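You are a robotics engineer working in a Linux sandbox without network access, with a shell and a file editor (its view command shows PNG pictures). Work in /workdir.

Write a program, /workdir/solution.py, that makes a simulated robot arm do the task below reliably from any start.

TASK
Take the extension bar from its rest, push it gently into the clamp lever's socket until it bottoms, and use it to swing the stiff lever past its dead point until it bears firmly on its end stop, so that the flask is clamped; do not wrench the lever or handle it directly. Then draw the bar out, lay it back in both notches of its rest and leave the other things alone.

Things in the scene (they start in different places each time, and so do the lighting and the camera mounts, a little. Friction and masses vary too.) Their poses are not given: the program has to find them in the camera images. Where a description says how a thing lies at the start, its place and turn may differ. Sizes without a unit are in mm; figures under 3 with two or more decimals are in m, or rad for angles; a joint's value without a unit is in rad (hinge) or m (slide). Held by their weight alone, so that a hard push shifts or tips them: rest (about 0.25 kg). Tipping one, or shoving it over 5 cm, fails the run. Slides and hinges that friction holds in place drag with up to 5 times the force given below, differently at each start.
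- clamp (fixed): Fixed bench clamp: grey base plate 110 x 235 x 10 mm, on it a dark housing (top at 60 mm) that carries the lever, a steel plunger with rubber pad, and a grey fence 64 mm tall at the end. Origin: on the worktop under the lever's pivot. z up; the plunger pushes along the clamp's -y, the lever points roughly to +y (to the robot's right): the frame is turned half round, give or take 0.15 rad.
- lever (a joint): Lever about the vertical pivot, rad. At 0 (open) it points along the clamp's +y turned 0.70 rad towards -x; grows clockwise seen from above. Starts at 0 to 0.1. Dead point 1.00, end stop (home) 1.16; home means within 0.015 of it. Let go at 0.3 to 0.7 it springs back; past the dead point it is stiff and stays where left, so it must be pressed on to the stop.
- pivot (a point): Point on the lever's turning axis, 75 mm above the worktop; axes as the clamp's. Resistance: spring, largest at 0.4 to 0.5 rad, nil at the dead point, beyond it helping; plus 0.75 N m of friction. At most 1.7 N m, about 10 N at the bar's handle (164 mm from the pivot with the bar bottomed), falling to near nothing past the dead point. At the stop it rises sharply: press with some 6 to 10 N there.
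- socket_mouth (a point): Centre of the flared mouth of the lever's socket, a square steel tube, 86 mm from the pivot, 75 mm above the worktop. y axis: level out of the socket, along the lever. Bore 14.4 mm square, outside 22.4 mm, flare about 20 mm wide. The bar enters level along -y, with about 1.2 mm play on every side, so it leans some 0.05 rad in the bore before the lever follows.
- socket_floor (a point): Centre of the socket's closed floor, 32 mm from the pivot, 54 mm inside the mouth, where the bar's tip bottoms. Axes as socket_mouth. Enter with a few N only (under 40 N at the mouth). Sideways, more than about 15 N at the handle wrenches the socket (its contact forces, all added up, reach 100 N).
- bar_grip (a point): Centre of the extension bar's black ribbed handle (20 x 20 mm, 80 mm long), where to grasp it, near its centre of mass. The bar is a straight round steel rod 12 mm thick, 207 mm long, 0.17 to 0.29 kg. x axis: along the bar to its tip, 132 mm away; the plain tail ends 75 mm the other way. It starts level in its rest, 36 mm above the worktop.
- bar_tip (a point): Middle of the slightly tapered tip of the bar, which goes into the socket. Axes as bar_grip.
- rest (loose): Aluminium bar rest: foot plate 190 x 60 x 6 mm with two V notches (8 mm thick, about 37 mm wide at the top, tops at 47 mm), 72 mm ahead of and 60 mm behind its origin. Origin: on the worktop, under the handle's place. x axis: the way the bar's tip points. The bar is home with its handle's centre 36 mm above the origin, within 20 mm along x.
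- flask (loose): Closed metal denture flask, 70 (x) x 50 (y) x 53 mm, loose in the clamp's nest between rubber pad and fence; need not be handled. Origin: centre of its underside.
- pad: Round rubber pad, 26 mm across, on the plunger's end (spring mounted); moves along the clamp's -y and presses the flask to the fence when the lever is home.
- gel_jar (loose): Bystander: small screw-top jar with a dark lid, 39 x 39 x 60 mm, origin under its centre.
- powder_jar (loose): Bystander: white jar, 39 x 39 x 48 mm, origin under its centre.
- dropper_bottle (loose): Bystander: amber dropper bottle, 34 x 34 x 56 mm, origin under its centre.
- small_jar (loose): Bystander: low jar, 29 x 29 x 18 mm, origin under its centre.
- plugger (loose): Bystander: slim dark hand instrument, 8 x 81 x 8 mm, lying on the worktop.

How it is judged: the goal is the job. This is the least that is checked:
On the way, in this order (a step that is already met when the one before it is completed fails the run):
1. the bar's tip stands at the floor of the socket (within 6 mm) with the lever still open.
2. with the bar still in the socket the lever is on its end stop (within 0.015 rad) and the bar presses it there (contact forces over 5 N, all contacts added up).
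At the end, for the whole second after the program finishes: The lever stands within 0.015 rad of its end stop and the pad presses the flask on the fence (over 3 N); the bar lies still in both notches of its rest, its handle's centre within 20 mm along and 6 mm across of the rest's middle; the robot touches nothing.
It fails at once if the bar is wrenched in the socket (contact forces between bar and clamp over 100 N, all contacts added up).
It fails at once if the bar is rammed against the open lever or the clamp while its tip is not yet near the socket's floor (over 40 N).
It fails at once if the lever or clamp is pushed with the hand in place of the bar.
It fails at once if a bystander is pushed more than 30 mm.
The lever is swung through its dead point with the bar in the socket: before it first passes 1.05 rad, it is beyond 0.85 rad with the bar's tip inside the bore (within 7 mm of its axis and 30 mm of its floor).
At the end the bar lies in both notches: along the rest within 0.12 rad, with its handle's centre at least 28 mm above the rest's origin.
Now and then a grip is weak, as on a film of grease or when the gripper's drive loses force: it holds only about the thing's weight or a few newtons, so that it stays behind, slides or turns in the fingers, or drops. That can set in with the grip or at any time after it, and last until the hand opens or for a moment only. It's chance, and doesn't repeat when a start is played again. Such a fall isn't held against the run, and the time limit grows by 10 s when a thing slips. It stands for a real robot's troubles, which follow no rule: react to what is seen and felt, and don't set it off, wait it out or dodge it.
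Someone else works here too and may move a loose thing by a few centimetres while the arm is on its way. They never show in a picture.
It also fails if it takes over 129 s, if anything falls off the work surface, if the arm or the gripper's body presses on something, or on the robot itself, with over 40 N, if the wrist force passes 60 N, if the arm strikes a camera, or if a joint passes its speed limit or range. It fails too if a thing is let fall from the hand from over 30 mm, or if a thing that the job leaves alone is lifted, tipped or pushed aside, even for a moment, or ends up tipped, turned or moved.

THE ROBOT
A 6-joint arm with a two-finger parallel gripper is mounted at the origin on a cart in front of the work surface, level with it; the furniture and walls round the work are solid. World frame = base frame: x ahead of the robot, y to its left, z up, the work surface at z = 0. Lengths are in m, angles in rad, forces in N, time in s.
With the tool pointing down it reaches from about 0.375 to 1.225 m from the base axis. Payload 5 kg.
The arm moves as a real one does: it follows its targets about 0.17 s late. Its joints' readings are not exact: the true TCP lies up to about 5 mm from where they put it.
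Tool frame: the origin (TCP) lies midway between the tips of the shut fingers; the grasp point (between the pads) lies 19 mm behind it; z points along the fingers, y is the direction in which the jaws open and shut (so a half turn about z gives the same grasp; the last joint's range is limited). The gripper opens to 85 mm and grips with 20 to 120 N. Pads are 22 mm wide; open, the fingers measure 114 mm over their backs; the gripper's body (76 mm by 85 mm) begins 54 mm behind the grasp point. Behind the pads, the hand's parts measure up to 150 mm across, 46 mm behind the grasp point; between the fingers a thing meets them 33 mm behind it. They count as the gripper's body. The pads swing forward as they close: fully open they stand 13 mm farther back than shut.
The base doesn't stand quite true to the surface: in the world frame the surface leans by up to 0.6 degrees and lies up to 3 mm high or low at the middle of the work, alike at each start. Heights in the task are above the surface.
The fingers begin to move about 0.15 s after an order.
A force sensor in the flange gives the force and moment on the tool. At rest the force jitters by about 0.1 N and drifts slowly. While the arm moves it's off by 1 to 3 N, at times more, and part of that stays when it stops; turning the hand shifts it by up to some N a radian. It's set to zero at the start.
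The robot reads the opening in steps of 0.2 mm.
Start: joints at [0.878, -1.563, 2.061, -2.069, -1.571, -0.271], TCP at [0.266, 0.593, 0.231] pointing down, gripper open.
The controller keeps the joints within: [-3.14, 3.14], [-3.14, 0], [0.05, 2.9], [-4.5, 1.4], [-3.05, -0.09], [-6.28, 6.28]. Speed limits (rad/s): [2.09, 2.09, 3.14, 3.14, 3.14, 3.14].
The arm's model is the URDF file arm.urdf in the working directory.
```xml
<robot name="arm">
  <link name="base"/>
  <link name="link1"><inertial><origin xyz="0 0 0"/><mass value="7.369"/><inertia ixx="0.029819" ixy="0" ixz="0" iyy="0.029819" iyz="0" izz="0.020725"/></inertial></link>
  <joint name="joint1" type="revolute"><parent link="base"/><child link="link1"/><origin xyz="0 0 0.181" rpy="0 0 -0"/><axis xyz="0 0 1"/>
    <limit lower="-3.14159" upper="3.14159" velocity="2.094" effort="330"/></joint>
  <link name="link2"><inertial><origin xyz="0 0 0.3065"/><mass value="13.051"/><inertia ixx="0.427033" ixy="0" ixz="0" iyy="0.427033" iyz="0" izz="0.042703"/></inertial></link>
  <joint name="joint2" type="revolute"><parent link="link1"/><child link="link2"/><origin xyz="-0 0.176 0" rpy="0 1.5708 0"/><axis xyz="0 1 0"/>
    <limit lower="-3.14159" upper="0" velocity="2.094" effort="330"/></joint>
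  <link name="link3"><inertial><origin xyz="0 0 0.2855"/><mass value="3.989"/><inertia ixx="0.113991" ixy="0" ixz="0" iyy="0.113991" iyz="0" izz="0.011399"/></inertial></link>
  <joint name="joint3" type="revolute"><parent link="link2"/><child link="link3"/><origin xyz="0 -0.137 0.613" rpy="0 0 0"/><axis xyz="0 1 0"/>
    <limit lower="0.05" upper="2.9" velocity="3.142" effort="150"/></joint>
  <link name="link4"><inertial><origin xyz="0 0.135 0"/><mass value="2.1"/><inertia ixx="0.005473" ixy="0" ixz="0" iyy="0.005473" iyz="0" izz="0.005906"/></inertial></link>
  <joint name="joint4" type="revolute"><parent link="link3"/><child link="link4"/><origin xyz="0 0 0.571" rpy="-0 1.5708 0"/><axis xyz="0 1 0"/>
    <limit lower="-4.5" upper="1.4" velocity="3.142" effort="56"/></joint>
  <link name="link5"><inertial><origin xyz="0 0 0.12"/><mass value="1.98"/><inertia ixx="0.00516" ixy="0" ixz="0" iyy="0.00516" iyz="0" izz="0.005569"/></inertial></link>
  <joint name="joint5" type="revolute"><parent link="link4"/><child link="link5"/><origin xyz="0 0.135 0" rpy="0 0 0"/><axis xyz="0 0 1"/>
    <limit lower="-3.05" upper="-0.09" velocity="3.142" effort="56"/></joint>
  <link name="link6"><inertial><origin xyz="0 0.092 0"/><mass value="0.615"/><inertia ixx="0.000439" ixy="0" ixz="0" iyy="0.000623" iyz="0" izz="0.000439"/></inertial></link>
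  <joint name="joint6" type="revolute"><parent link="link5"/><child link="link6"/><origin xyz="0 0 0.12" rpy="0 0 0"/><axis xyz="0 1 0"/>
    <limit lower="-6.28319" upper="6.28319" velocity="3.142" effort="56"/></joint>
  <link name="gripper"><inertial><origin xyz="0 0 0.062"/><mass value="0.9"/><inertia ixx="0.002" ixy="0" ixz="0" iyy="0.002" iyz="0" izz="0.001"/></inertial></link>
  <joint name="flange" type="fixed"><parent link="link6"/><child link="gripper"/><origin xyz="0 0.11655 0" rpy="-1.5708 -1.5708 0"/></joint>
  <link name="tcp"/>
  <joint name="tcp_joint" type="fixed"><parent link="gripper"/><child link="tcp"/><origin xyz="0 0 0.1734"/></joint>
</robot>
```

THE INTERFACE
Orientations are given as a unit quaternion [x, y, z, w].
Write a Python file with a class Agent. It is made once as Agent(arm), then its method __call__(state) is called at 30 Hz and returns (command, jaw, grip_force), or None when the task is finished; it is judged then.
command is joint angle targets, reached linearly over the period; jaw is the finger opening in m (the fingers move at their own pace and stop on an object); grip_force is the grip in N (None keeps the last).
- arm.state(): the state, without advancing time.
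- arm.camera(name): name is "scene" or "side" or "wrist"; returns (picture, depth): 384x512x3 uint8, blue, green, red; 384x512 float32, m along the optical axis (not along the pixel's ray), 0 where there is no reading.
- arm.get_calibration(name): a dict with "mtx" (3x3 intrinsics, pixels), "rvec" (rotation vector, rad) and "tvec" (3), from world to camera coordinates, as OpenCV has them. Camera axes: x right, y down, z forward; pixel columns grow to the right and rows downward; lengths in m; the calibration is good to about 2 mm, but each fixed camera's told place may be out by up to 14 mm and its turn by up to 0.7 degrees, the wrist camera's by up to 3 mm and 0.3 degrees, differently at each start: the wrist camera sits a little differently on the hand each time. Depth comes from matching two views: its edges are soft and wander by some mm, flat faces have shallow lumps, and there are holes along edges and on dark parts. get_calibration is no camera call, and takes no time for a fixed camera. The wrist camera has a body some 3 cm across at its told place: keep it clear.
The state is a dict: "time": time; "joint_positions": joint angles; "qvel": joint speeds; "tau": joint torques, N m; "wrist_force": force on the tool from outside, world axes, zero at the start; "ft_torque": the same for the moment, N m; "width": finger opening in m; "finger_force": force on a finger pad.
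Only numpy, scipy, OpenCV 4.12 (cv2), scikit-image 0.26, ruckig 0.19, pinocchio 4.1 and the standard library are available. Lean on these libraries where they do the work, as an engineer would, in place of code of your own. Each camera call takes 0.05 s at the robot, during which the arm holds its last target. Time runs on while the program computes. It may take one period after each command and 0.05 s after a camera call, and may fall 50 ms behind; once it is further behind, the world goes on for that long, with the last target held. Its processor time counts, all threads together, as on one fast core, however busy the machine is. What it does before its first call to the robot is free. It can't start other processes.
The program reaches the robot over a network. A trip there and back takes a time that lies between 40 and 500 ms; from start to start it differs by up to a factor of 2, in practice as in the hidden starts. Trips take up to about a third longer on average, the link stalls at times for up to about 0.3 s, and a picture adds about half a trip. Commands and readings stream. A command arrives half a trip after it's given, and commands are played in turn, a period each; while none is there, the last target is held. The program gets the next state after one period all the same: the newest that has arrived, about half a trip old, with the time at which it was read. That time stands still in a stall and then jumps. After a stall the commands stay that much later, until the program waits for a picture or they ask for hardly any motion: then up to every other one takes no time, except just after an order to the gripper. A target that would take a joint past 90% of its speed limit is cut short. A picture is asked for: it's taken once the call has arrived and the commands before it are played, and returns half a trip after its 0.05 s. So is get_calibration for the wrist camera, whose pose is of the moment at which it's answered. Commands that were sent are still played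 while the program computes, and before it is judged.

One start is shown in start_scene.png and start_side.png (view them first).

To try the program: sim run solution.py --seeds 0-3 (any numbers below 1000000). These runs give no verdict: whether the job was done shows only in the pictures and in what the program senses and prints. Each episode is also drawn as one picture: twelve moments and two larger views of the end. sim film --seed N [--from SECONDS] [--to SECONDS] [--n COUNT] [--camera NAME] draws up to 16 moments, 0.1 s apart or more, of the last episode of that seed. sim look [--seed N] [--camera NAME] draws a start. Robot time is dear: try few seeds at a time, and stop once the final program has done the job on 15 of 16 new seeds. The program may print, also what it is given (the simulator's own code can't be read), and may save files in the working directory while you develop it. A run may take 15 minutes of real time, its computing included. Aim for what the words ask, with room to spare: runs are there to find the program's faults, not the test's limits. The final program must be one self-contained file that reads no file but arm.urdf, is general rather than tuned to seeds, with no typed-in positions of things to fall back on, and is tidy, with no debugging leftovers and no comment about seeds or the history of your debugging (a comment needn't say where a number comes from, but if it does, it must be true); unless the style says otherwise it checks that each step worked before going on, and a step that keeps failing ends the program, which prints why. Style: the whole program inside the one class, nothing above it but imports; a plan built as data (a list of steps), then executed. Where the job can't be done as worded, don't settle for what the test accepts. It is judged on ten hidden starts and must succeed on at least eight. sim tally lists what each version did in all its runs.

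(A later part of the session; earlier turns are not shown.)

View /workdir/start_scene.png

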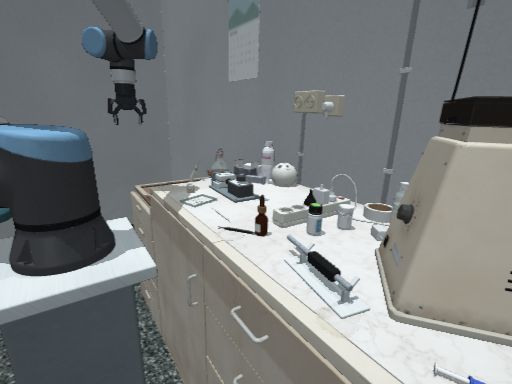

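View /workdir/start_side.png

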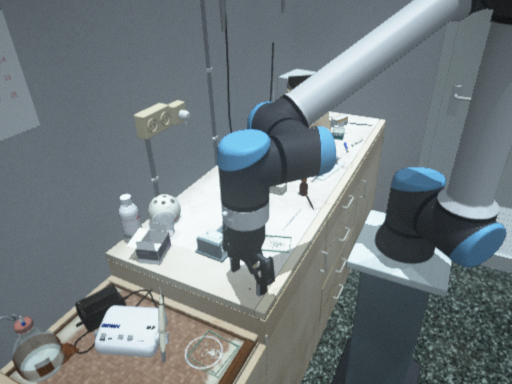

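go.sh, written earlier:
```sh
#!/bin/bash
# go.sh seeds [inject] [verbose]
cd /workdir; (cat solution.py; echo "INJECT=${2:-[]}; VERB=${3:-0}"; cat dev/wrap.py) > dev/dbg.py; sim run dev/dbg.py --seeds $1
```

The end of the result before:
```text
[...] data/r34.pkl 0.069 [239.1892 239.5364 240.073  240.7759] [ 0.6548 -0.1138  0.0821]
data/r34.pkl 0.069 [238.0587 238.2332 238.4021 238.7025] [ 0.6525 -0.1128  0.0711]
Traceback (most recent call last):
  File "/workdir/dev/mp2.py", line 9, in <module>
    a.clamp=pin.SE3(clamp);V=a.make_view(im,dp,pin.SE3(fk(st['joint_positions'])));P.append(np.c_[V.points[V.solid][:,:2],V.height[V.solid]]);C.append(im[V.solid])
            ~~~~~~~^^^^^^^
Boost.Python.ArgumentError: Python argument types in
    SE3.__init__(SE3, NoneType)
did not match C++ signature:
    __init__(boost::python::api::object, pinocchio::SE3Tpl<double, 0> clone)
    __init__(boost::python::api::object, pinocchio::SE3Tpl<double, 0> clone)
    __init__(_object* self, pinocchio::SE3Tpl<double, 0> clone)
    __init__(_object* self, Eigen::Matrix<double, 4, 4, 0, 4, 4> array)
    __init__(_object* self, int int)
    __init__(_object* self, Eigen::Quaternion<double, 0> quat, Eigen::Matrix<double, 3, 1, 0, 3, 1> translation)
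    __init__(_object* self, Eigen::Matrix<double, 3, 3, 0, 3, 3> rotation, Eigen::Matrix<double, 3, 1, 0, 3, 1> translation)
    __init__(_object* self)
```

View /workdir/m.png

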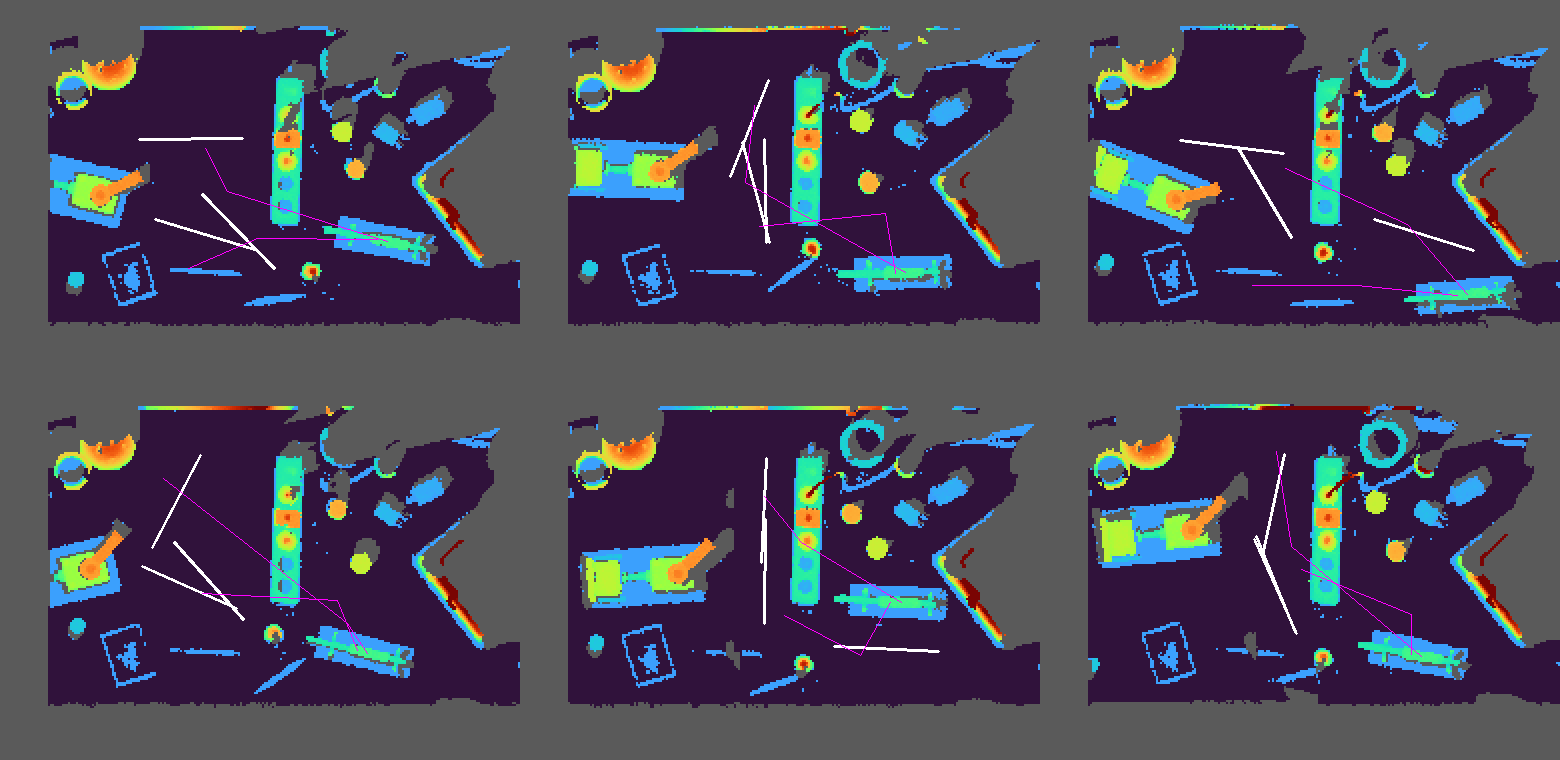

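```bash
cd /workdir; PYTHONPATH=dev python3 - <<'E'
from ed import *
rep("self.require(best[1] > -0.002, complaint)","self.require(best[1] > 0.0, complaint)")
save()
E
sim film --seed 300 --from 25 --to 46 --n 12 --camera wrist; sim run solution.py --seeds 400-407 | grep -v -e printed:; sim run solution.py --seeds 408-415 | grep -v -e printed:
```

View /workdir/pics/part_8_300.png

```text
picture: /workdir/pics/part_8_300.png
seed 400: ran (14.4 s, 0.31 s of it while the program computed)
  peaks (forces smoothed over 0.04 s; joint_speed as a share of its limit): {'wrist_N': 1.05, 'joint_speed': 0.41}
    12.8 s: could not find a clear way for the bar: something stands in the arc that the bar must sweep
    Giving up: the job is not done.
seed 401: ran (85.54 s, 2.03 s of it while the program computed)
  peaks (forces smoothed over 0.04 s; joint_speed as a share of its limit): {'wrist_N': 15.32, 'joint_speed': 0.39}
    Done: the flask is clamped and the bar is back in its rest.
seed 402: ran (81.5 s, 1.31 s of it while the program computed)
  peaks (forces smoothed over 0.04 s; joint_speed as a share of its limit): {'wrist_N': 16.29, 'joint_speed': 0.41}
    Done: the flask is clamped and the bar is back in its rest.
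seed 403: ran (77.43 s, 1.32 s of it while the program computed)
  peaks (forces smoothed over 0.04 s; joint_speed as a share of its limit): {'wrist_N': 15.67, 'joint_speed': 0.43}
    Done: the flask is clamped and the bar is back in its rest.
seed 404: ran (13.98 s, 0.39 s of it while the program computed)
  peaks (forces smoothed over 0.04 s; joint_speed as a share of its limit): {'wrist_N': 1.08, 'joint_speed': 0.44}
    12.3 s: could not find a clear way for the bar: something stands in line with the socket when the lever is at 0.00 rad
    Giving up: the job is not done.
seed 405: ran (81.02 s, 1.32 s of it while the program computed)
  peaks (forces smoothed over 0.04 s; joint_speed as a share of its limit): {'wrist_N': 13.47, 'joint_speed': 0.41}
    Done: the flask is clamped and the bar is back in its rest.
seed 406: ran (89.06 s, 2.44 s of it while the program computed)
  peaks (forces smoothed over 0.04 s; joint_speed as a share of its limit): {'wrist_N': 15.33, 'joint_speed': 0.4}
    Done: the flask is clamped and the bar is back in its rest.
seed 407: ran (102.68 s, 1.97 s of it while the program computed)
  peaks (forces smoothed over 0.04 s; joint_speed as a share of its limit): {'wrist_N': 13.23, 'joint_speed': 0.42}
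    24.2 s: could not take the bar: the grip has gone slack
    Done: the flask is clamped and the bar is back in its rest.
seed 400 drawn, picture: /workdir/pics/film_109_400.png
seed 401 drawn, picture: /workdir/pics/film_109_401.png
seed 402 drawn, picture: /workdir/pics/film_109_402.png
seed 403 drawn, picture: /workdir/pics/film_109_403.png
seed 404 drawn, picture: /workdir/pics/film_109_404.png
seed 405 drawn, picture: /workdir/pics/film_109_405.png
seed 406 drawn, picture: /workdir/pics/film_109_406.png
seed 407 drawn, picture: /workdir/pics/film_109_407.png
8 run
seed 408: ran (14.1 s, 0.41 s of it while the program computed)
  peaks (forces smoothed over 0.04 s; joint_speed as a share of its limit): {'wrist_N': 1.1, 'joint_speed': 0.41}
    12.4 s: could not find a clear way for the bar: something stands in the arc that the bar must sweep
    Giving up: the job is not done.
seed 409: ran (86.8 s, 1.28 s of it while the program computed)
  peaks (forces smoothed over 0.04 s; joint_speed as a share of its limit): {'wrist_N': 16.44, 'joint_speed': 0.43}
    Done: the flask is clamped and the bar is back in its rest.
seed 410: ran (82.43 s, 1.73 s of it while the program computed)
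  peaks (forces smoothed over 0.04 s; joint_speed as a share of its limit): {'wrist_N': 15.62, 'joint_speed': 0.41}
    Done: the flask is clamped and the bar is back in its rest.
seed 411: ran (82.12 s, 1.25 s of it while the program computed)
  peaks (forces smoothed over 0.04 s; joint_speed as a share of its limit): {'wrist_N': 16.11, 'joint_speed': 0.41}
    Done: the flask is clamped and the bar is back in its rest.
seed 412: ran (85.13 s, 1.45 s of it while the program computed)
  peaks (forces smoothed over 0.04 s; joint_speed as a share of its limit): {'wrist_N': 16.66, 'joint_speed': 0.45}
    Done: the flask is clamped and the bar is back in its rest.
seed 413: ran (78.92 s, 1.38 s of it while the program computed)
  peaks (forces smoothed over 0.04 s; joint_speed as a share of its limit): {'wrist_N': 16.58, 'joint_speed': 0.42}
    Done: the flask is clamped and the bar is back in its rest.
seed 414: ran (84.3 s, 1.36 s of it while the program computed)
  peaks (forces smoothed over 0.04 s; joint_speed as a share of its limit): {'wrist_N': 15.67, 'joint_speed': 0.41}
    Done: the flask is clamped and the bar is back in its rest.
seed 415: ran (79.18 s, 1.51 s of it while the program computed)
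  peaks (forces smoothed over 0.04 s; joint_speed as a share of its limit): {'wrist_N': 15.95, 'joint_speed': 0.42}
    Done: the flask is clamped and the bar is back in its rest.
seed 408 drawn, picture: /workdir/pics/film_117_408.png
seed 409 drawn, picture: /workdir/pics/film_117_409.png
seed 410 drawn, picture: /workdir/pics/film_117_410.png
seed 411 drawn, picture: /workdir/pics/film_117_411.png
seed 412 drawn, picture: /workdir/pics/film_117_412.png
seed 413 drawn, picture: /workdir/pics/film_117_413.png
seed 414 drawn, picture: /workdir/pics/film_117_414.png
seed 415 drawn, picture: /workdir/pics/film_117_415.png
8 run
```

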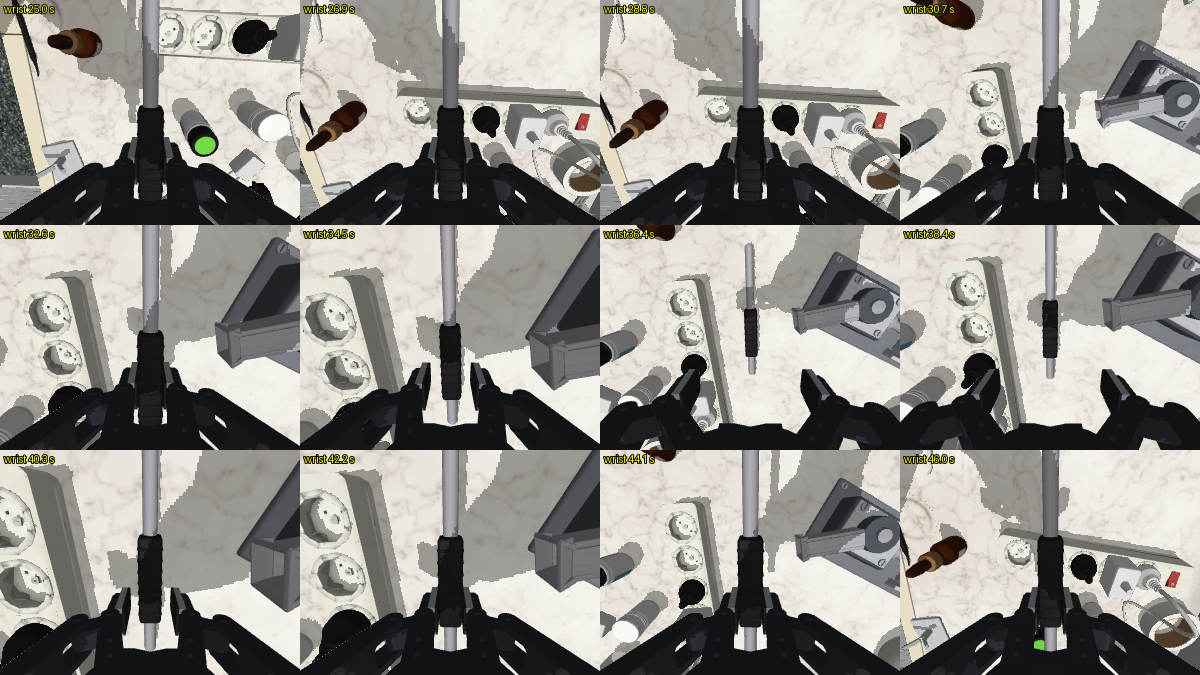

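```bash
cd /workdir; PYTHONPATH=dev python3 - <<'E'
from ed import *
rep('''        wrists = np.column_stack(''','''        # The hand is wide enough to meet tall things beside the handle, and the wrist to meet the wall.
        crowding += 3 * (self.under(self.obstacles(0.09), places[:, :2]) > 0.05)
        wrists = np.column_stack(''')
save()
E
(cat solution.py; echo "INJECT=[]; VERB=0; SHIFT=0"; sed 's/super().make_plan()\]/super().make_plan()[:5]]/' dev/wrap.py) > dev/pre.py; for s in 400 404 408; do sim run dev/pre.py --seeds $s | grep -e align -e file; done; python3 dev/ov.py data/r3[5-7].pkl | grep ' 0.069'; python3 dev/cs.py data/r1[6-7].pkl data/r22.pkl data/r25.pkl data/r29.pkl data/r30.pkl >/dev/null; sim film --seed 407 --from 22 --to 44 --n 12 --camera wrist
```

View /workdir/m.png

View /workdir/pics/part_9_407.png

```text
      [3.9-8.5] align the camera: C(615.8 108.7 1.6 y1.666 p0.009) a=0.064
    file 35
      [3.7-8.2] align the camera: C(583.9 102.0 2.5 y1.145 p0.013) a=0.003
    file 36
      [3.8-8.3] align the camera: C(580.6 88.9 1.5 y1.517 p0.009) a=0.079
    file 37
data/r35.pkl 0.069 [225.2799 225.5999 226.1917 227.0233] [ 0.6578 -0.1137  0.0763]
data/r35.pkl 0.069 [225.0674 225.2733 225.8695 226.5682] [ 0.6494 -0.1147  0.0708]
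data/r36.pkl 0.069 [225.9847 226.1163 226.6696 227.4822] [ 0.6495 -0.1153  0.0754]
data/r36.pkl 0.069 [224.2079 224.9059 225.5577 227.7325] [ 0.65   -0.1138  0.0694]
data/r37.pkl 0.069 [216.2322 216.5967 217.0312 217.9591] [ 0.6503 -0.1169  0.0818]
data/r37.pkl 0.069 [213.9979 214.3607 214.4908 215.201 ] [ 0.6492 -0.1149  0.0804]
picture: /workdir/pics/part_9_407.png
```

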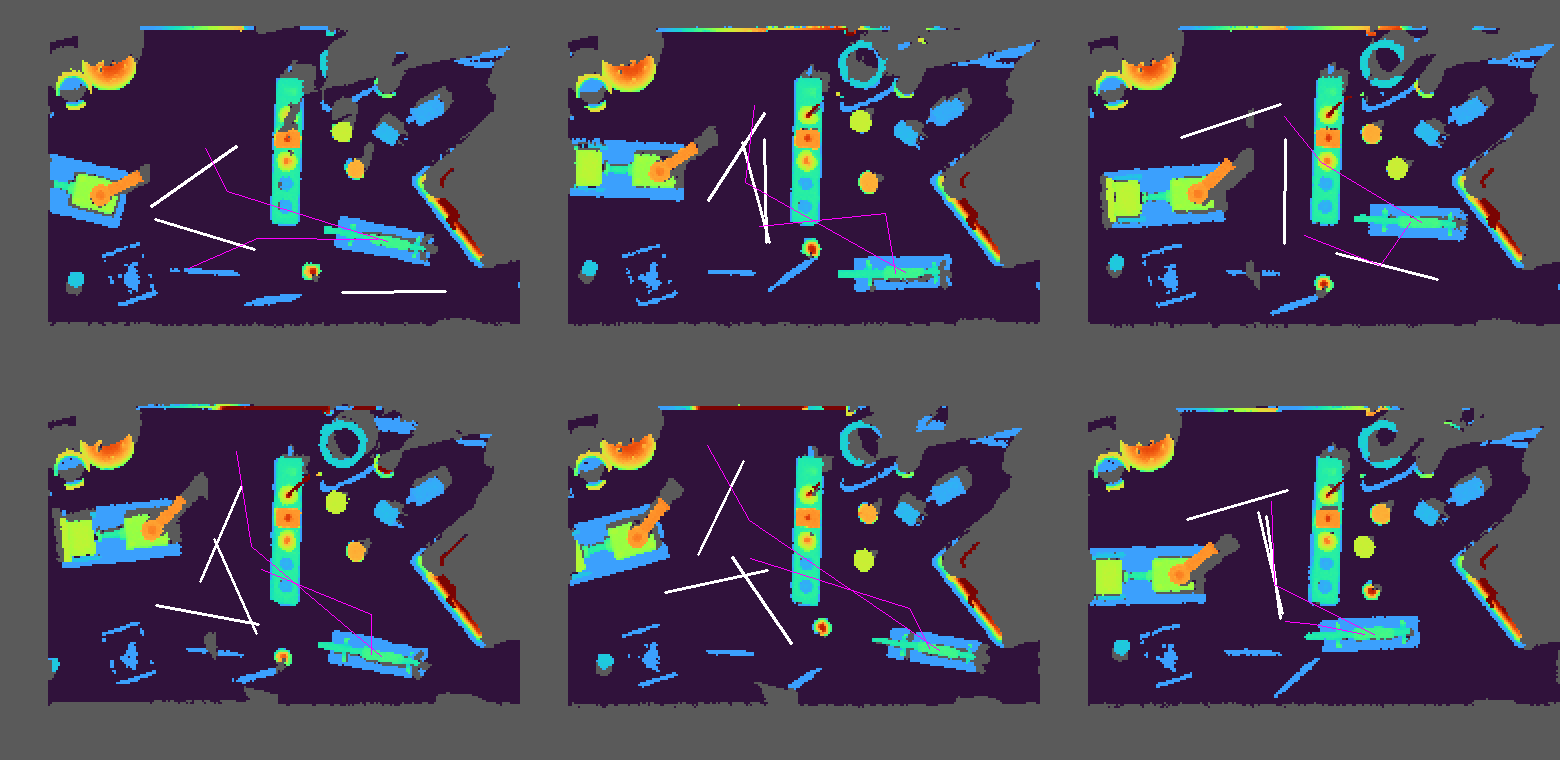

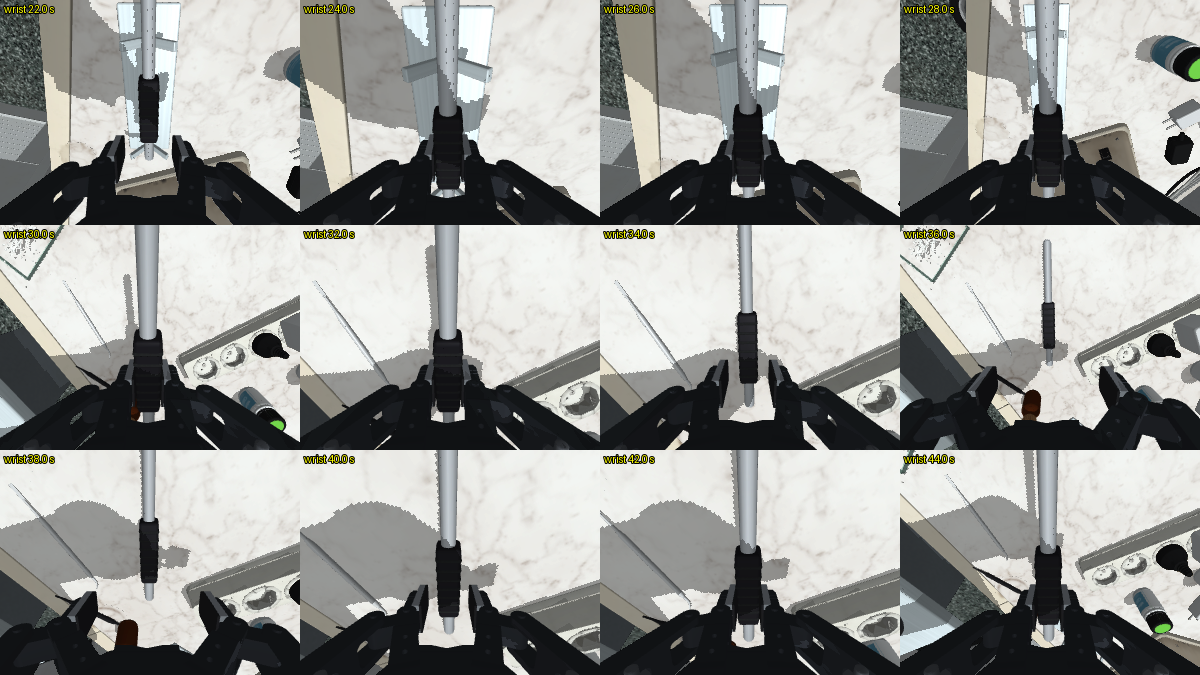

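```bash
cd /workdir && python3 -m py_compile solution.py && awk 'length>120' solution.py | wc -l && wc -l solution.py && cat dev/go.sh && dev/go.sh 300 '[("bottom",1.8,.4,-1)]' 2>&1 | tail -40
```

```bash
cd /workdir && cat solution.py
```

```text
0
982 solution.py
#!/bin/bash
# go.sh seeds [inject] [verbose]
cd /workdir; (cat solution.py; echo "INJECT=${2:-[]}; VERB=0; SHIFT=${3:-0}"; cat dev/wrap.py) > dev/dbg.py; sim run dev/dbg.py --seeds $1
seed 300: ran (94.9 s, 2.93 s of it while the program computed)
  peaks (forces smoothed over 0.04 s; joint_speed as a share of its limit): {'wrist_N': 14.42, 'joint_speed': 0.55}
  printed:
      [0.7-3.6] find the clamp: C(563.6 111.1 2.9 y0.970 p0.012) a=0.046
      [3.6-8.1] align the camera: C(561.6 107.2 2.2 y0.970 p0.012) a=0.038
      [12.1-12.6] find a clear way for the bar: tilt 0.0 lean(0.06, -0.08) gap 12.2 tilt 0.0 lean(0.0, -0.04) gap 23.5 tilt 0.0 lean(0.0, 0.0) gap 71.3
      [12.6-14.7] find the rest: B(366.2 -398.5 30.6 y1.811 p0.006) R(369.0 -404.5 -2.5 y1.818 p0.008)
      [14.7-18.5] find the bar: B(365.8 -399.8 32.5 y1.817 p0.005) R(367.3 -405.6 -3.1 y1.812 p0.009) grip[  0.   0. -19.]
    file 38
      [18.5-22.2] take the bar: H(-0.1 -0.1 -18.7 y-0.001 p-0.001)
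    INJECT 24.0
      [22.2-24.1] bottom the bar in the socket: tilt 0.0 lean(0.06, -0.08) gap 12.2
    24.1 s: could not bottom the bar in the socket: the grip has gone slack
      [24.1-30.2] free the hand: H(-0.2 0.0 -18.6 y-0.002 p-0.001) R(369.5 -405.3 -3.6 y1.818 p0.008)
      [30.2-33.4] find the bar: B(465.2 -321.2 8.4 y1.578 p0.008) R(369.3 -405.1 -3.2 y1.813 p0.008) grip[ 0.   0.  -6.2]
      [33.4-37.1] take the bar: H(0.4 -0.0 -5.1 y-0.001 p-0.003)
      [37.1-54.3] bottom the bar in the socket: tilt 0.0 lean(0.06, -0.08) gap 12.2 H(0.3 0.0 -5.2 y-0.002 p-0.003) H(0.2 -0.2 -5.3 y0.001 p-0.001) H(0.3 -0.5 -5.4 y0.004 p0.001) give 0.0 F[0.3 0.4 0.7] touch True left 3.9 H(0.1 -0.6 -5.5 y0.009 p0.005)
      [54.3-68.9] swing the lever home: tilt 0.0 lean(0.0, -0.04) gap 23.5 sock 1.167 H(0.1 -1.3 -5.6 y0.024 p0.007) peak tq 1.98 H 13.9 Mz 0.34 sum~56 base 0.57 press 1.23 H 9.4 at 1.199
      [68.9-75.6] draw the bar out: tilt 0.0 lean(0.0, 0.0) gap 71.3 H(0.2 -0.5 -5.0 y0.006 p-0.004) give 0.0 F[0.1 0.1 0.9] H(0.4 0.2 -5.2 y-0.003 p-0.004)
      [75.6-89.6] lay the bar in its rest: H(0.2 -0.2 -5.2 y0.001 p-0.004) R(368.2 -405.8 -2.8 y1.816 p0.009) H(0.2 -0.2 -5.2 y0.000 p-0.003) R(367.7 -405.8 -3.5 y1.818 p0.009) touch True left 2.0 R(367.9 -405.2 -2.8 y1.816 p0.009) B(367.9 -405.1 32.4 y1.818 p0.009)
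      [89.6-93.3] inspect the lever: C(561.3 107.4 2.2 y0.970 p0.008) a=1.158
    Done: the flask is clamped and the bar is back in its rest.
seed 300 drawn, picture: /workdir/pics/film_121_300.png
1 run
```

```text
from collections import Counter, deque, namedtuple
from itertools import pairwise, product
from types import SimpleNamespace

import cv2
import numpy as np
import pinocchio as pin
import ruckig
from scipy import ndimage, optimize, spatial
from skimage import measure


class Agent:
    """Closes the bench clamp with its extension bar and lays the bar back in its rest.

    The clamp, the bar and the rest are found with the wrist camera, which rides on the tip's side of the hand.
    Frames of things have z up and x the way the bar's tip points when it is in them.
    Steps are generators that yield once per control period. Units are m, rad, N and s.
    """

    class Trouble(Exception):
        """A step's check has failed."""

    Step = namedtuple("Step", "name action needed resume")

    PERIOD = 1 / 30
    TIME_LIMIT = 129.0
    TRIES = 5

    # The bar, its rest and the clamp.
    TIP, TAIL, HALF_HANDLE, HALF_WIDTH, ROD_RADIUS = 0.132, 0.075, 0.040, 0.010, 0.006
    REST_HEIGHT = 0.036
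    MOUTH, BORE_DEPTH, FLARE, SOCKET_HEIGHT = 0.086, 0.054, 0.007, 0.075
    LIP = 0.0895                 # the flare's rim, from the pivot
    OPEN_TURN, DEAD_POINT, HOME = 0.70, 1.00, 1.16
    SPRING_ZONE = (0.2, 0.9)     # lever angles at which the bar must not be let go

    # The hand.
    DOWN = pin.SE3(np.diag([1.0, -1.0, -1.0]), np.zeros(3))
    GRASP_DEPTH, HALF_PAD = 0.019, 0.011
    SENSOR = np.array([0.0, 0.0, -0.290])   # where the wrist's moments are taken, in the tool frame
    WIDE, NARROW = 0.085, 0.036
    GRIP, SLACK_GRIP = 50.0, 32.0
    TILTS = (0.0, 0.1, 0.2, 0.3)    # of the hand towards the bar's tip, to keep the wrist off the wall

    # Spheres (x, y, z, radius) that stand for the bar and for an upright hand on its handle, in the bar's frame.
    BAR = np.array([(x, 0, 0, 0.006) for x in (*np.arange(-0.070, -0.039, 0.005), 0.05, 0.06, 0.07)]
                   + [(x, 0, 0, 0.0125) for x in np.arange(-0.032, 0.033, 0.008)])
    FINGERS = np.array([(0, side * y, z, radius) for side in (-1, 1) for y, z, radius in (
        (0.015, -0.009, 0.013), (0.022, 0.015, 0.018), (0.040, 0.040, 0.022), (0.055, 0.055, 0.022))])
    WRIST = np.array([(0, 0, z, 0.065) for z in np.arange(0.17, 0.40, 0.045)])

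    # Working the socket.
    STAND_OFF = -0.012       # the tip's depth before entering and after leaving
    SAFE_DEPTH = 0.024       # from this depth on the socket carries the bar alone
    MIDWAY = 0.032           # the depth at which the grip is checked in passing
    USABLE_PLAY = 0.0019     # of the 2.4 mm between bar and bore
    SWING_LEAN = 0.04        # how far the bar leads the lever in the swing
    MAX_TORQUE = 2.9         # the swing is broken off beyond this, N m
    PRESS_TORQUE = 1.3       # on the end stop, N m: 8 N at the handle
    STOP_STIFFNESS = 60.0    # of arm, grip and end stop together, N m / rad

    # Viewpoints that cover the bench, and the grid on which its clutter is mapped.
    STATIONS = ((0.56, 0.16), (0.44, -0.30), (0.56, -0.10), (0.66, 0.08), (0.44, 0.02), (0.56, 0.28))
    STATION_HEIGHT = 0.27
    MAP_CORNER, MAP_SHAPE, MAP_CELL = np.array([0.1, -0.8]), (225, 400), 0.004
    LOW_THING = 0.025        # even the flattest thing is mapped as this high, so that it is kept clear of

    def __init__(self, arm):
        self.arm = arm
        self.model = pin.buildModelFromUrdf("arm.urdf")
        self.data = self.model.createData()
        self.tcp = self.model.getFrameId("tcp")
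        self.state = self.hand = self.joints = self.target = None
        self.trip = self.mount = self.intrinsics = self.rays = None
        self.jaw = self.WIDE
        self.wrenches = deque(maxlen=3)
        self.tare = np.zeros((2, 3))
        self.clutter = np.full(self.MAP_SHAPE, np.nan)
        self.clamp = self.rest = self.bar = self.grasp = None
        self.overhead = self.surroundings = None
        self.hold = None            # the bar's pose in the tool frame while it is held
        self.angle = 0.0            # the lever's
        self.tilt = 0.0
        self.lever_known = self.clamped = False
        self.grip_trusted = False   # while True, any change in the grip breaks the step off
        self.weak_ticks = 0
        self.routine = self.execute(self.make_plan())

    def __call__(self, state):
        self.state = state
        self.hand = self.forward(state["joint_positions"])
        self.wrenches.append(np.array([state["wrist_force"], state["ft_torque"]]) @ self.hand.rotation)
        try:
            next(self.routine)
        except StopIteration:
            return None
        return self.joints, self.jaw, self.GRIP

    # ------------------------------------------------------------------ the plan

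    def make_plan(self):
        """Each step: its name, what it does, whether it is needed, and where to resume if it fails (None: stop)."""
        def always():
            return True

        def lever_open():
            return not self.clamped

        again = "free the hand"
        return [self.Step(*step) for step in (
            ("get ready", self.get_ready, always, "get ready"),
            ("find the clamp", self.find_clamp, always, "find the clamp"),
            ("align the camera", self.align_camera, always, "find the clamp"),
            ("survey the room round the lever", self.survey_room, always, "survey the room round the lever"),
            ("find a clear way for the bar", self.check_room, always, None),
            ("find the rest", self.find_rest, always, "find the rest"),
            ("free the hand", self.free_hand, lambda: self.jaw != self.WIDE, again),
            ("measure the lever", self.measure_lever, lambda: not self.lever_known, again),
            ("find the bar", self.find_bar, always, again),
            ("take the bar", self.take_bar, lambda: not (self.clamped and self.bar_is_home()), again),
            ("bottom the bar in the socket", self.insert_bar, lever_open, again),
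            ("swing the lever home", self.swing_lever, lever_open, again),
            ("draw the bar out", self.draw_bar, lambda: self.hold is not None and self.seated(), again),
            ("lay the bar in its rest", self.lay_bar, lambda: self.hold is not None, again),
            ("inspect the lever", self.inspect_lever, lambda: self.state["time"] < self.TIME_LIMIT - 8, again),
        )]

    def execute(self, plan):
        names = [step.name for step in plan]
        failures = Counter()
        index = 0
        while index < len(plan):
            step = plan[index]
            index += 1
            if not step.needed():
                continue
            try:
                yield from step.action()
            except self.Trouble as trouble:
                self.grip_trusted = False
                failures[step.name] += 1
                print(f"{self.state['time']:.1f} s: could not {step.name}: {trouble}")
                if step.resume is None or failures[step.name] == self.TRIES:
                    print("Giving up: the job is not done.")
                    return
                index = names.index(step.resume)
        print("Done: the flask is clamped and the bar is back in its rest.")

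    def require(self, condition, complaint):
        if not condition:
            raise self.Trouble(complaint)

    # ------------------------------------------------------------------ the steps

    def get_ready(self):
        """Learn the trip's time, how the camera sits on the hand, and what juts out at the wrist's height."""
        self.joints, self.target = np.array(self.state["joint_positions"]), self.hand
        camera, self.intrinsics, self.rays = self.calibration("wrist")
        self.mount = self.hand.actInv(camera)
        self.trip = float(np.clip(self.arm.state()["time"] - self.state["time"], 0.3, 0.6))
        camera, _, rays = self.calibration("scene")
        _, depth = self.arm.camera("scene")
        points = (rays * depth[..., None])[self.smooth(depth, 0.04)] @ camera.rotation.T + camera.translation
        self.overhead = points[(points[:, 2] > 0.2) & (points[:, 2] < 0.55)]
        yield

    def find_clamp(self):
        for station in self.STATIONS:
            view = yield from self.survey(*station)
            lever = self.fit_lever(view, np.pi / 2 + self.OPEN_TURN + np.arange(-0.8, 0.8, 0.08))
            if lever is None:
                continue
            yaws = self.heading(lever) - self.OPEN_TURN + np.arange(-0.1, 0.25, 0.04)
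            base = self.fit_flat(view, self.clamp_outline, 0.010, 0.005, yaws, lever.translation, 0.25, may_slide=True)
            if base is not None:
                self.clamp = base
                self.place_lever(lever)
                return
        raise self.Trouble("it is not in sight")

    def align_camera(self):
        """See the pivot with the hand turned as at either end of the swing, and make both views agree."""
        yaws = [self.heading(self.lever(self.angle))]
        turned, first = yield from self.view_lever(self.HOME, yaws)
        straight, second = yield from self.view_lever(self.angle, yaws)
        turn = (turned.hand.rotation - straight.hand.rotation)[:2, :2]
        shift = np.append(np.linalg.solve(turn, (second.translation - first.translation)[:2]), 0.0)
        self.require(np.linalg.norm(shift) < 0.008, "the two views of the pivot disagree")
        self.mount = self.frame(*shift) * self.mount
        self.place_lever(self.frame(*(straight.hand.rotation @ shift)) * second)
        self.lever_known = True

    def survey_room(self):
        """Model what stands where the bar's tail and the hand must go."""
        tops = []
        for angle in (self.angle + 0.3, self.HOME - 0.15):
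            x, y, _ = self.lever(angle).act(np.array([-0.22, 0.0, 0.0]))
            view = yield from self.survey(x, y - self.mount.translation[0], 0.19)
            tops.append(view.points[view.solid & (view.height > 0.04)])
        tops = np.vstack(tops)
        radius = np.hypot(*self.local(self.clamp, tops).T[:2])
        columns = self.columns(tops[(radius > self.LIP + 0.010) & (radius < 0.34)], 0.035)
        self.surroundings = spatial.KDTree(np.vstack([columns, self.overhead]), balanced_tree=False)

    def check_room(self):
        """Before anything is touched, make sure that the bar can go in, swing and come out."""
        entry = [self.in_socket(self.angle, depth) for depth in np.linspace(self.STAND_OFF, self.BORE_DEPTH, 5)]
        self.tilt = max(self.TILTS, key=lambda tilt: self.clearance(
            self.surroundings, self.tilted(self.WRIST, tilt), entry, 0.012) - 0.01 * tilt)
        self.slide_lean(self.angle)
        self.swing_pitch()
        self.slide_lean(self.HOME)
        yield

    def find_rest(self):
        for station in self.STATIONS[1:] + self.STATIONS[:1]:
            view = yield from self.survey(*station)
            self.bar = self.spot_bar(view)
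            if self.bar is not None:
                self.rest = self.fit_rest(view, self.bar)
            if self.rest is not None:
                return
        raise self.Trouble("no rest with the bar in it is in sight")

    def free_hand(self):
        """Let go of the bar where something carries it, so that it can be gripped afresh."""
        yield from self.settle()
        if self.hold is not None and self.state["width"] > self.ROD_RADIUS:
            view = yield from self.look()
            self.hold = self.measure_hold(view) or self.hold
            self.bar = view.hand * self.hold
            if not self.seated():
                yield from self.set_bar_down(self.fit_rest(view, self.rest))
        yield from self.release()

    def measure_lever(self):
        yaws = [self.heading(self.lever(angle)) for angle in np.arange(0, self.HOME + 0.08, 0.08)]
        _, lever = yield from self.view_lever(self.angle, yaws)
        self.place_lever(lever)
        self.lever_known = True

    def find_bar(self):
        """Look where the bar was last known to be, then more widely; end just above its handle."""
        self.jaw = self.WIDE
        x, y, z = self.bar.translation
        spots = [self.frame(x, y, max(z + rise, self.headroom(self.bar)), self.heading(self.bar))
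                 for rise in (0.10, 0.17)]
        stations = [self.frame(*station, self.STATION_HEIGHT, np.pi / 2) for station in self.STATIONS]
        for spot in spots + sorted(stations, key=lambda station: self.distance(station, self.bar)):
            yield from self.travel(spot * self.DOWN)
            view = yield from self.look()
            bar = self.spot_bar(view)
            if bar is not None:
                break
        self.require(bar is not None, "it is not in sight")
        self.rest = self.fit_rest(view, self.rest) or self.rest
        for _ in range(4):
            self.bar = bar
            grip = self.choose_grip(view)
            grasp = bar * grip
            yield from self.travel(self.frame(z=max(0.06, self.headroom(bar) - grasp.translation[2])) * grasp)
            view = yield from self.look()
            bar = self.fit_bar(view, self.bar) or self.spot_bar(view)
            self.require(bar is not None, "it has gone from under the hand")
            if self.distance(bar, self.bar) < 0.008:
                self.bar, self.grasp = bar, bar * grip
                return
        raise self.Trouble("it does not lie still")

    def take_bar(self):
        self.jaw = self.NARROW
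        yield from self.wait(0.3)
        yield from self.move(self.frame(z=0.010) * self.grasp, 0.10)
        yield from self.move(self.grasp, 0.03)
        self.jaw = 0.0
        yield from self.wait(1.5 + self.trip, until=lambda: self.state["finger_force"] > 0.8 * self.GRIP)
        self.require(abs(self.state["width"] - 2 * self.HALF_WIDTH) < 0.004, "the fingers are not on the handle")
        self.require(self.state["finger_force"] > self.SLACK_GRIP, "the grip is weak")
        self.hold, self.grip_trusted = self.grasp.actInv(self.bar), True
        if not self.seated():
            yield from self.back_out()
            yield from self.move(self.frame(z=0.025) * self.target, 0.06)
            yield from self.check_hold(slack=2.0)

    def insert_bar(self):
        depth = min(self.depth(), self.BORE_DEPTH - 0.003) if self.seated() else self.STAND_OFF
        lean = self.slide_lean(self.angle, depth)
        if not self.seated():
            yield from self.carry(self.in_socket(self.angle, depth, lean))
            yield from self.check_hold()
            yield from self.move_bar(self.in_socket(self.angle, depth, lean), 0.10)
            yield from self.check_hold()
        self.lever_known = False
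        yield from self.slide(depth, self.BORE_DEPTH - 0.003, lean, 0.013)
        yield from self.zero_forces()
        beyond = self.in_socket(self.angle, self.BORE_DEPTH + 0.003, lean)
        bottomed = yield from self.touch(beyond, lambda: -self.bar_force()[0] > 2.0)
        yield from self.check_hold()
        self.require(bottomed, "the socket's floor was not felt")
< truncated lines 301-715 >
...index[..., 1]

    def obstacles(self, margin, unseen=0.0):
        """The map's heights, spread sideways by a margin; large unseen areas get the given height."""
        known = ndimage.binary_closing(~np.isnan(self.clutter), iterations=3)
        heights = np.where(known, np.nan_to_num(self.clutter), unseen).astype(np.float32)
        size = 2 * round(margin / self.MAP_CELL) + 1
        return cv2.dilate(heights, cv2.getStructuringElement(cv2.MORPH_ELLIPSE, (size, size)))

    def headroom(self, pose):
        """The height at which the open fingers are above everything round a place."""
        return self.under(self.obstacles(0.07), pose.translation[:2]) + 0.01

    @staticmethod
    def columns(tops, floor):
        """Points that fill the space from the floor up to the low tops that were seen."""
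        cell = 0.0015
        tops = np.unique(np.round(tops[tops[:, 2] < 0.17] / cell), axis=0) * cell
        points = (tops[:, None] - np.outer(np.arange(0, 0.17, 2 * cell), [0, 0, 1])).reshape(-1, 3)
        return points[points[:, 2] > floor]

    @staticmethod
    def clearance(tree, spheres, poses, ample):
        """The least gap between a tree's points and spheres put at each of the poses, up to an ample one."""
        centres = np.array([spheres[:, :3] @ pose.rotation.T + pose.translation for pose in poses])
        return min(ample, *(tree.query(centres[:, index], distance_upper_bound=radius + ample)[0].min() - radius
                            for index, radius in enumerate(spheres[:, 3])))

    def under(self, heights, xy):
        return heights[self.cells(xy)]

    def under_bar(self, heights, places):
        """The heights along the bar's length, for an array of places (x, y, heading)."""
        ahead = np.stack([np.cos(places[..., 2]), np.sin(places[..., 2])], axis=-1)
        along = np.linspace(-self.TAIL, self.TIP, 9)[:, None]
        return self.under(heights, places[..., None, :2] + along * ahead[..., None, :])

    # ------------------------------------------------------------------ vision

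    def calibration(self, name):
        """A camera's pose, its intrinsics and its pixels' rays."""
        told = self.arm.get_calibration(name)
        intrinsics = np.array(told["mtx"])
        rows, columns = np.mgrid[:384, :512]
        rays = np.stack([columns, rows, np.ones_like(rows)], axis=-1) @ np.linalg.inv(intrinsics).T
        return pin.SE3(pin.exp3(np.ravel(told["rvec"])), np.ravel(told["tvec"])).inverse(), intrinsics, rays

    @staticmethod
    def smooth(depth, step):
        """The pixels away from depth edges, where readings float between near and far."""
        return (depth > 0) & (cv2.morphologyEx(depth, cv2.MORPH_GRADIENT, np.ones((3, 3))) < step)

    def look(self):
        for _ in range(9):
            yield from self.command(self.target)
        picture, depth = self.arm.camera("wrist")
        self.state = self.arm.state()
        self.hand = self.forward(self.state["joint_positions"])
        return self.make_view(picture, depth, self.hand)

    def make_view(self, picture, depth, hand):
        """Turn a wrist picture into world points, with the worktop's plane fitted to them."""
        camera = hand * self.mount
        depth = depth[tuple(ndimage.distance_transform_edt(depth == 0, return_distances=False, return_indices=True))]
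        points = (self.rays * depth[..., None]) @ camera.rotation.T + camera.translation
        sample = points[::4, ::4].reshape(-1, 3)
        sample = sample[np.abs(sample[:, 2]) < 0.015]
        self.require(len(sample) > 300, "the worktop is not in sight")
        design = np.column_stack([sample[:, :2], np.ones(len(sample))])
        plane = np.array([0.0, 0.0, np.median(sample[:, 2])])
        for band in (0.006, 0.003, 0.002, 0.002):
            on = np.abs(design @ plane - sample[:, 2]) < band
            plane = np.linalg.lstsq(design[on], sample[on, 2], rcond=None)[0]
        bench = self.aimed([0, 0, plane[2]], [1, 0, plane[0]], [-plane[0], -plane[1], 1])
        in_hand = ndimage.binary_dilation((points - hand.translation) @ hand.rotation[:, 2] < 0.0, iterations=4)
        return SimpleNamespace(
            hand=hand, camera=camera, bench=bench, points=points, depth=depth, grey=picture.max(axis=2),
            height=((points - bench.translation) @ bench.rotation[:, 2]).astype(np.float32),
            in_hand=in_hand, solid=self.smooth(depth, 0.012) & ~in_hand)

    @staticmethod
    def box(x, y, centre, half_x, half_y):
        """Signed distance to a rectangle that lies on the x axis."""
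        dx, dy = np.abs(x - centre) - half_x, np.abs(y) - half_y
        return np.hypot(np.maximum(dx, 0), np.maximum(dy, 0)) + np.minimum(np.maximum(dx, dy), 0)

    def lever_outline(self, x, y):
        """The round hub and the tube with its flare."""
        half_width = 0.0112 + 0.25 * np.clip(-x - 0.078, 0, 0.011)
        return np.minimum(self.box(x, y, -self.LIP / 2, self.LIP / 2, half_width), np.hypot(x, y) - 0.020)

    def clamp_outline(self, x, y):
        return self.box(x, y, 0.068, 0.1175, 0.055)

    def rest_outline(self, x, y):
        return self.box(x, y, 0.006, 0.095, 0.030)

    def fit_lever(self, view, yaws, near=None):
        return self.fit_flat(view, self.lever_outline, 0.085, 0.010, yaws, near, 0.65)

    def fit_rest(self, view, near):
        yaws = self.heading(near) + np.arange(-0.45, 0.46, 0.05)
        return self.fit_flat(view, self.rest_outline, 0.006, 0.003, yaws, near.translation, 0.25)

    def fit_flat(self, view, outline, top, drop, yaws, near, min_score, may_slide=False):
        """Find a part by the outline of its flat top, which lies at a known height; None if it isn't seen.

        A template match in plan view finds it roughly. The outline is then fitted to the contour
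        that runs `drop` below the top. Whatever stands higher may hide the part and is ignored.
        Unless `may_slide`, the edges seen must pin the part down both lengthwise and crosswise.
        """
        cell, half = 0.002, 100
        height = cv2.GaussianBlur(view.height, (0, 0), 0.8)
        hidden = ndimage.binary_dilation(height > top + drop + 0.002, iterations=2)
        evidence = np.where(hidden, 0, np.where(height < top - drop, -1, 1)).astype(np.float32)
        face = view.camera.actInv(view.bench * self.frame(z=top))
        to_picture = self.intrinsics @ np.column_stack([face.rotation[:, :2], face.translation])
        centre, size = (view.hand.translation, half + 150) if near is None else (near, half + 40)
        corner = self.local(view.bench, centre)[:2] - size * cell
        to_face = np.array([[cell, 0, corner[0]], [0, cell, corner[1]], [0, 0, 1]])
        plan_view = cv2.warpPerspective(evidence, to_picture @ to_face, (2 * size + 1, 2 * size + 1),
                                        flags=cv2.INTER_LINEAR | cv2.WARP_INVERSE_MAP)

        def misfit(fit, x, y):
            x, y, cos, sin = x - fit[0], y - fit[1], np.cos(fit[2]), np.sin(fit[2])
            return outline(x * cos + y * sin, y * cos - x * sin) - fit[3]

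        def match(yaw):
            distance = misfit([0, 0, yaw, 0], *np.mgrid[-half:half + 1, -half:half + 1][::-1] * cell)
            inside, around = np.abs(distance + 0.006) < 0.006, np.abs(distance - 0.006) < 0.006
            template = (inside / inside.sum() - around / around.sum()).astype(np.float32) / 2
            _, score, _, place = cv2.minMaxLoc(cv2.matchTemplate(plan_view, template, cv2.TM_CCORR))
            return score, [*(corner + (np.array(place) + half) * cell), yaw, 0.0]

        score, guess = max(map(match, yaws))
        if score < min_score:
            return None
        rows, columns = np.vstack([np.empty((0, 2)), *measure.find_contours(height, top - drop, mask=~hidden)]).T
        edge = np.linalg.solve(to_picture, np.stack([columns, rows, np.ones_like(rows)]))
        edge = edge[:2] / edge[2]
        edge = edge[:, np.abs(misfit(guess, *edge)) < 0.006]
        if edge.shape[1] < 100:
            return None
        fit = optimize.least_squares(misfit, guess, args=tuple(edge), loss="cauchy", f_scale=0.001,
                                     x_scale=[1, 1, 10, 1])
        if not may_slide and np.linalg.svd(fit.jac[:, :2], compute_uv=False)[-1] < 2.5:
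            return None
        return view.bench * self.frame(fit.x[0], fit.x[1], 0.0, fit.x[2])

    def socket_angle(self, view):
        """The lever's angle from the top of its tube, which shows even with the bar in the hand."""
        x, y, z = self.local(self.lever(self.angle), view.points.reshape(-1, 3)).T
        tube = (np.abs(np.hypot(x, y) - 0.066) < 0.010) & (x < 0) & (np.abs(z - 0.086) < 0.006)
        self.require(tube.sum() > 200, "the socket is not in sight")
        return self.angle + np.mean(np.arctan2(y[tube], -x[tube]))

    def spot_bar(self, view):
        """Find the bar wherever it lies, starting from dark patches the size of its handle."""
        standing = view.solid & (view.height > 0.008) & (view.height < 0.15)
        for darkness in (45, 30, 60, 80, 20, 105):
            patches = measure.label(ndimage.binary_opening(standing & (view.grey < darkness)))
            found = []
            for patch in measure.regionprops(patches):
                if patch.num_pixels < 150:
                    continue
                points = view.points[tuple(patch.coords.T)]
                centre = points.mean(axis=0)
                variances, axes = np.linalg.eigh(np.cov(points.T))
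                width, length = np.sqrt(12 * variances[1:])
                if 0.055 < length < 0.10 and 0.010 < width < 0.032:
                    centre[2] -= 0.008
                    found += [self.fit_bar(view, self.aimed(centre, way * axes[:, 2], [0, 0, 1])) for way in (1, -1)]
            bar = self.likeliest_bar(view, found)
            if bar is not None and self.bar_support(view, bar) > 0.04:
                return bar
        return None

    def measure_hold(self, view):
        """The bar's pose in the tool frame, however it has turned in the fingers; None if it isn't there."""
        expected = view.hand * self.hold
        bar = self.fit_bar(view, expected)
        if bar is None or self.distance(bar, expected) > 0.004:
            guesses = [view.hand * self.aimed([shift, 0, -0.012], [1, 0, np.tan(pitch)], [0, 0, -1])
                       for shift, pitch in product((-0.035, 0.0, 0.035), np.arange(-0.4, 1.1, 0.2))]
            bar = self.likeliest_bar(view, [bar] + [self.fit_bar(view, guess) for guess in guesses])
        return None if bar is None else view.hand.actInv(bar)

    def likeliest_bar(self, view, bars):
        return max((bar for bar in bars if bar is not None), key=lambda bar: self.bar_support(view, bar), default=None)

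    def fit_bar(self, view, bar):
        """Refine a guess of the bar's pose; None unless the picture bears the result out."""
        near = (np.linalg.norm(view.points - bar.translation, axis=2) < 0.16) & (view.height > 0.009)
        x, y, z = self.local(self.clamp, view.points[near]).T
        near[near] = (np.hypot(x, y) > self.LIP + 0.004) | (np.abs(z - self.SOCKET_HEIGHT) > 0.02)
        points, grey, in_hand = view.points[near], view.grey[near], view.in_hand[near]
        rays = points - view.camera.translation
        rays /= np.linalg.norm(rays, axis=1, keepdims=True)
        for radius in (0.016, 0.011, 0.008, 0.0075):
            x, y, z = self.local(bar, points).T
            above = (np.abs(y) < 0.006) & (np.abs(z - self.HALF_WIDTH) < radius - 0.005)
            handle = above & (np.abs(x) < self.HALF_HANDLE - 0.005)
            rod = (np.hypot(y, z) < radius) & (np.abs(x) > self.HALF_HANDLE + 0.007)
            rod &= (x > np.where(in_hand, 0.0, 0.004 - self.TAIL)) & (x < self.TIP - 0.004)
            if handle.sum() < 30 or rod.sum() < 100:
                return None
            # Seen from any side, a rod's surface lies on average pi/4 of its radius before its axis.
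            axis = self.local(bar, points[rod] + rays[rod] * self.ROD_RADIUS * np.pi / 4)
            anchor = [x[handle].mean(), 0.0, np.median(z[handle]) - self.HALF_WIDTH]
            weights = np.append(np.ones(len(axis)), np.sqrt(0.05 * len(axis)))
            axis = np.vstack([axis, anchor])
            slope, offset = np.polyfit(axis[:, 0], axis[:, 1:], 1, w=weights)
            black = above & (z - offset[1] - slope[1] * x > 0.0078) & (np.abs(x) < 0.075)
            black &= grey <= max((np.median(grey[handle]) + np.median(grey[rod])) / 2, np.percentile(grey[handle], 80))
            if black.sum() < 30:
                return None
            along = np.sort(x[black])
            unbroken = max(np.split(along, np.flatnonzero(np.diff(along) > 0.006) + 1), key=len)
            shift = np.percentile(unbroken, 99) - self.HALF_HANDLE
            bar = bar * self.aimed([shift, *(offset + slope * shift)], [1, *slope], [0, 0, 1])
        return bar if self.bar_support(view, bar) >= 0.012 else None

    def bar_support(self, view, bar):
        """The length of thin rod seen where a pose predicts it, less twice the length seen to be missing."""
        step = 0.002
        along = np.arange(0.004 - self.TAIL, self.TIP - 0.004, step)
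        along = along[np.abs(along) > self.HALF_HANDLE + 0.004]
        lines = np.array([[(x, y, 0.0) for x in along] for y in (0.0, -0.012, 0.012)])
        lines = self.local(view.camera, lines @ bar.rotation.T + bar.translation)
        columns, rows, _ = np.moveaxis(lines @ self.intrinsics.T / lines[..., 2:], -1, 0)
        middle, left, right = ndimage.map_coordinates(view.depth, [rows, columns], order=0, cval=np.nan) - lines[..., 2]
        seen = (np.abs(middle + self.ROD_RADIUS) < 0.004) & (np.fmin(left, right) > -0.001)
        return step * (seen.sum() - 2 * (middle > 0.002).sum())

    # ------------------------------------------------------------------ geometry

    @staticmethod
    def frame(x=0.0, y=0.0, z=0.0, yaw=0.0, pitch=0.0):
        return pin.SE3(pin.rpy.rpyToMatrix(0.0, pitch, yaw), np.array([x, y, z], float))

    def tilted(self, spheres, pitch):
        return np.column_stack([spheres[:, :3] @ self.frame(pitch=pitch).rotation.T, spheres[:, 3]])

    @staticmethod
    def aimed(origin, ahead, up):
        x = np.divide(ahead, np.linalg.norm(ahead))
        y = np.cross(up, x)
        y /= np.linalg.norm(y)
        return pin.SE3(np.column_stack([x, y, np.cross(x, y)]), np.array(origin, float))

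    @staticmethod
    def local(pose, points):
        return (points - pose.translation) @ pose.rotation

    @staticmethod
    def distance(one, other):
        return np.linalg.norm(one.translation - other.translation)

    @staticmethod
    def heading(pose):
        return np.arctan2(pose.rotation[1, 0], pose.rotation[0, 0])

    @staticmethod
    def wrap(angle):
        return (angle + np.pi) % (2 * np.pi) - np.pi

    def flat(self, pose):
        return np.array([*pose.translation[:2], self.heading(pose)])
```

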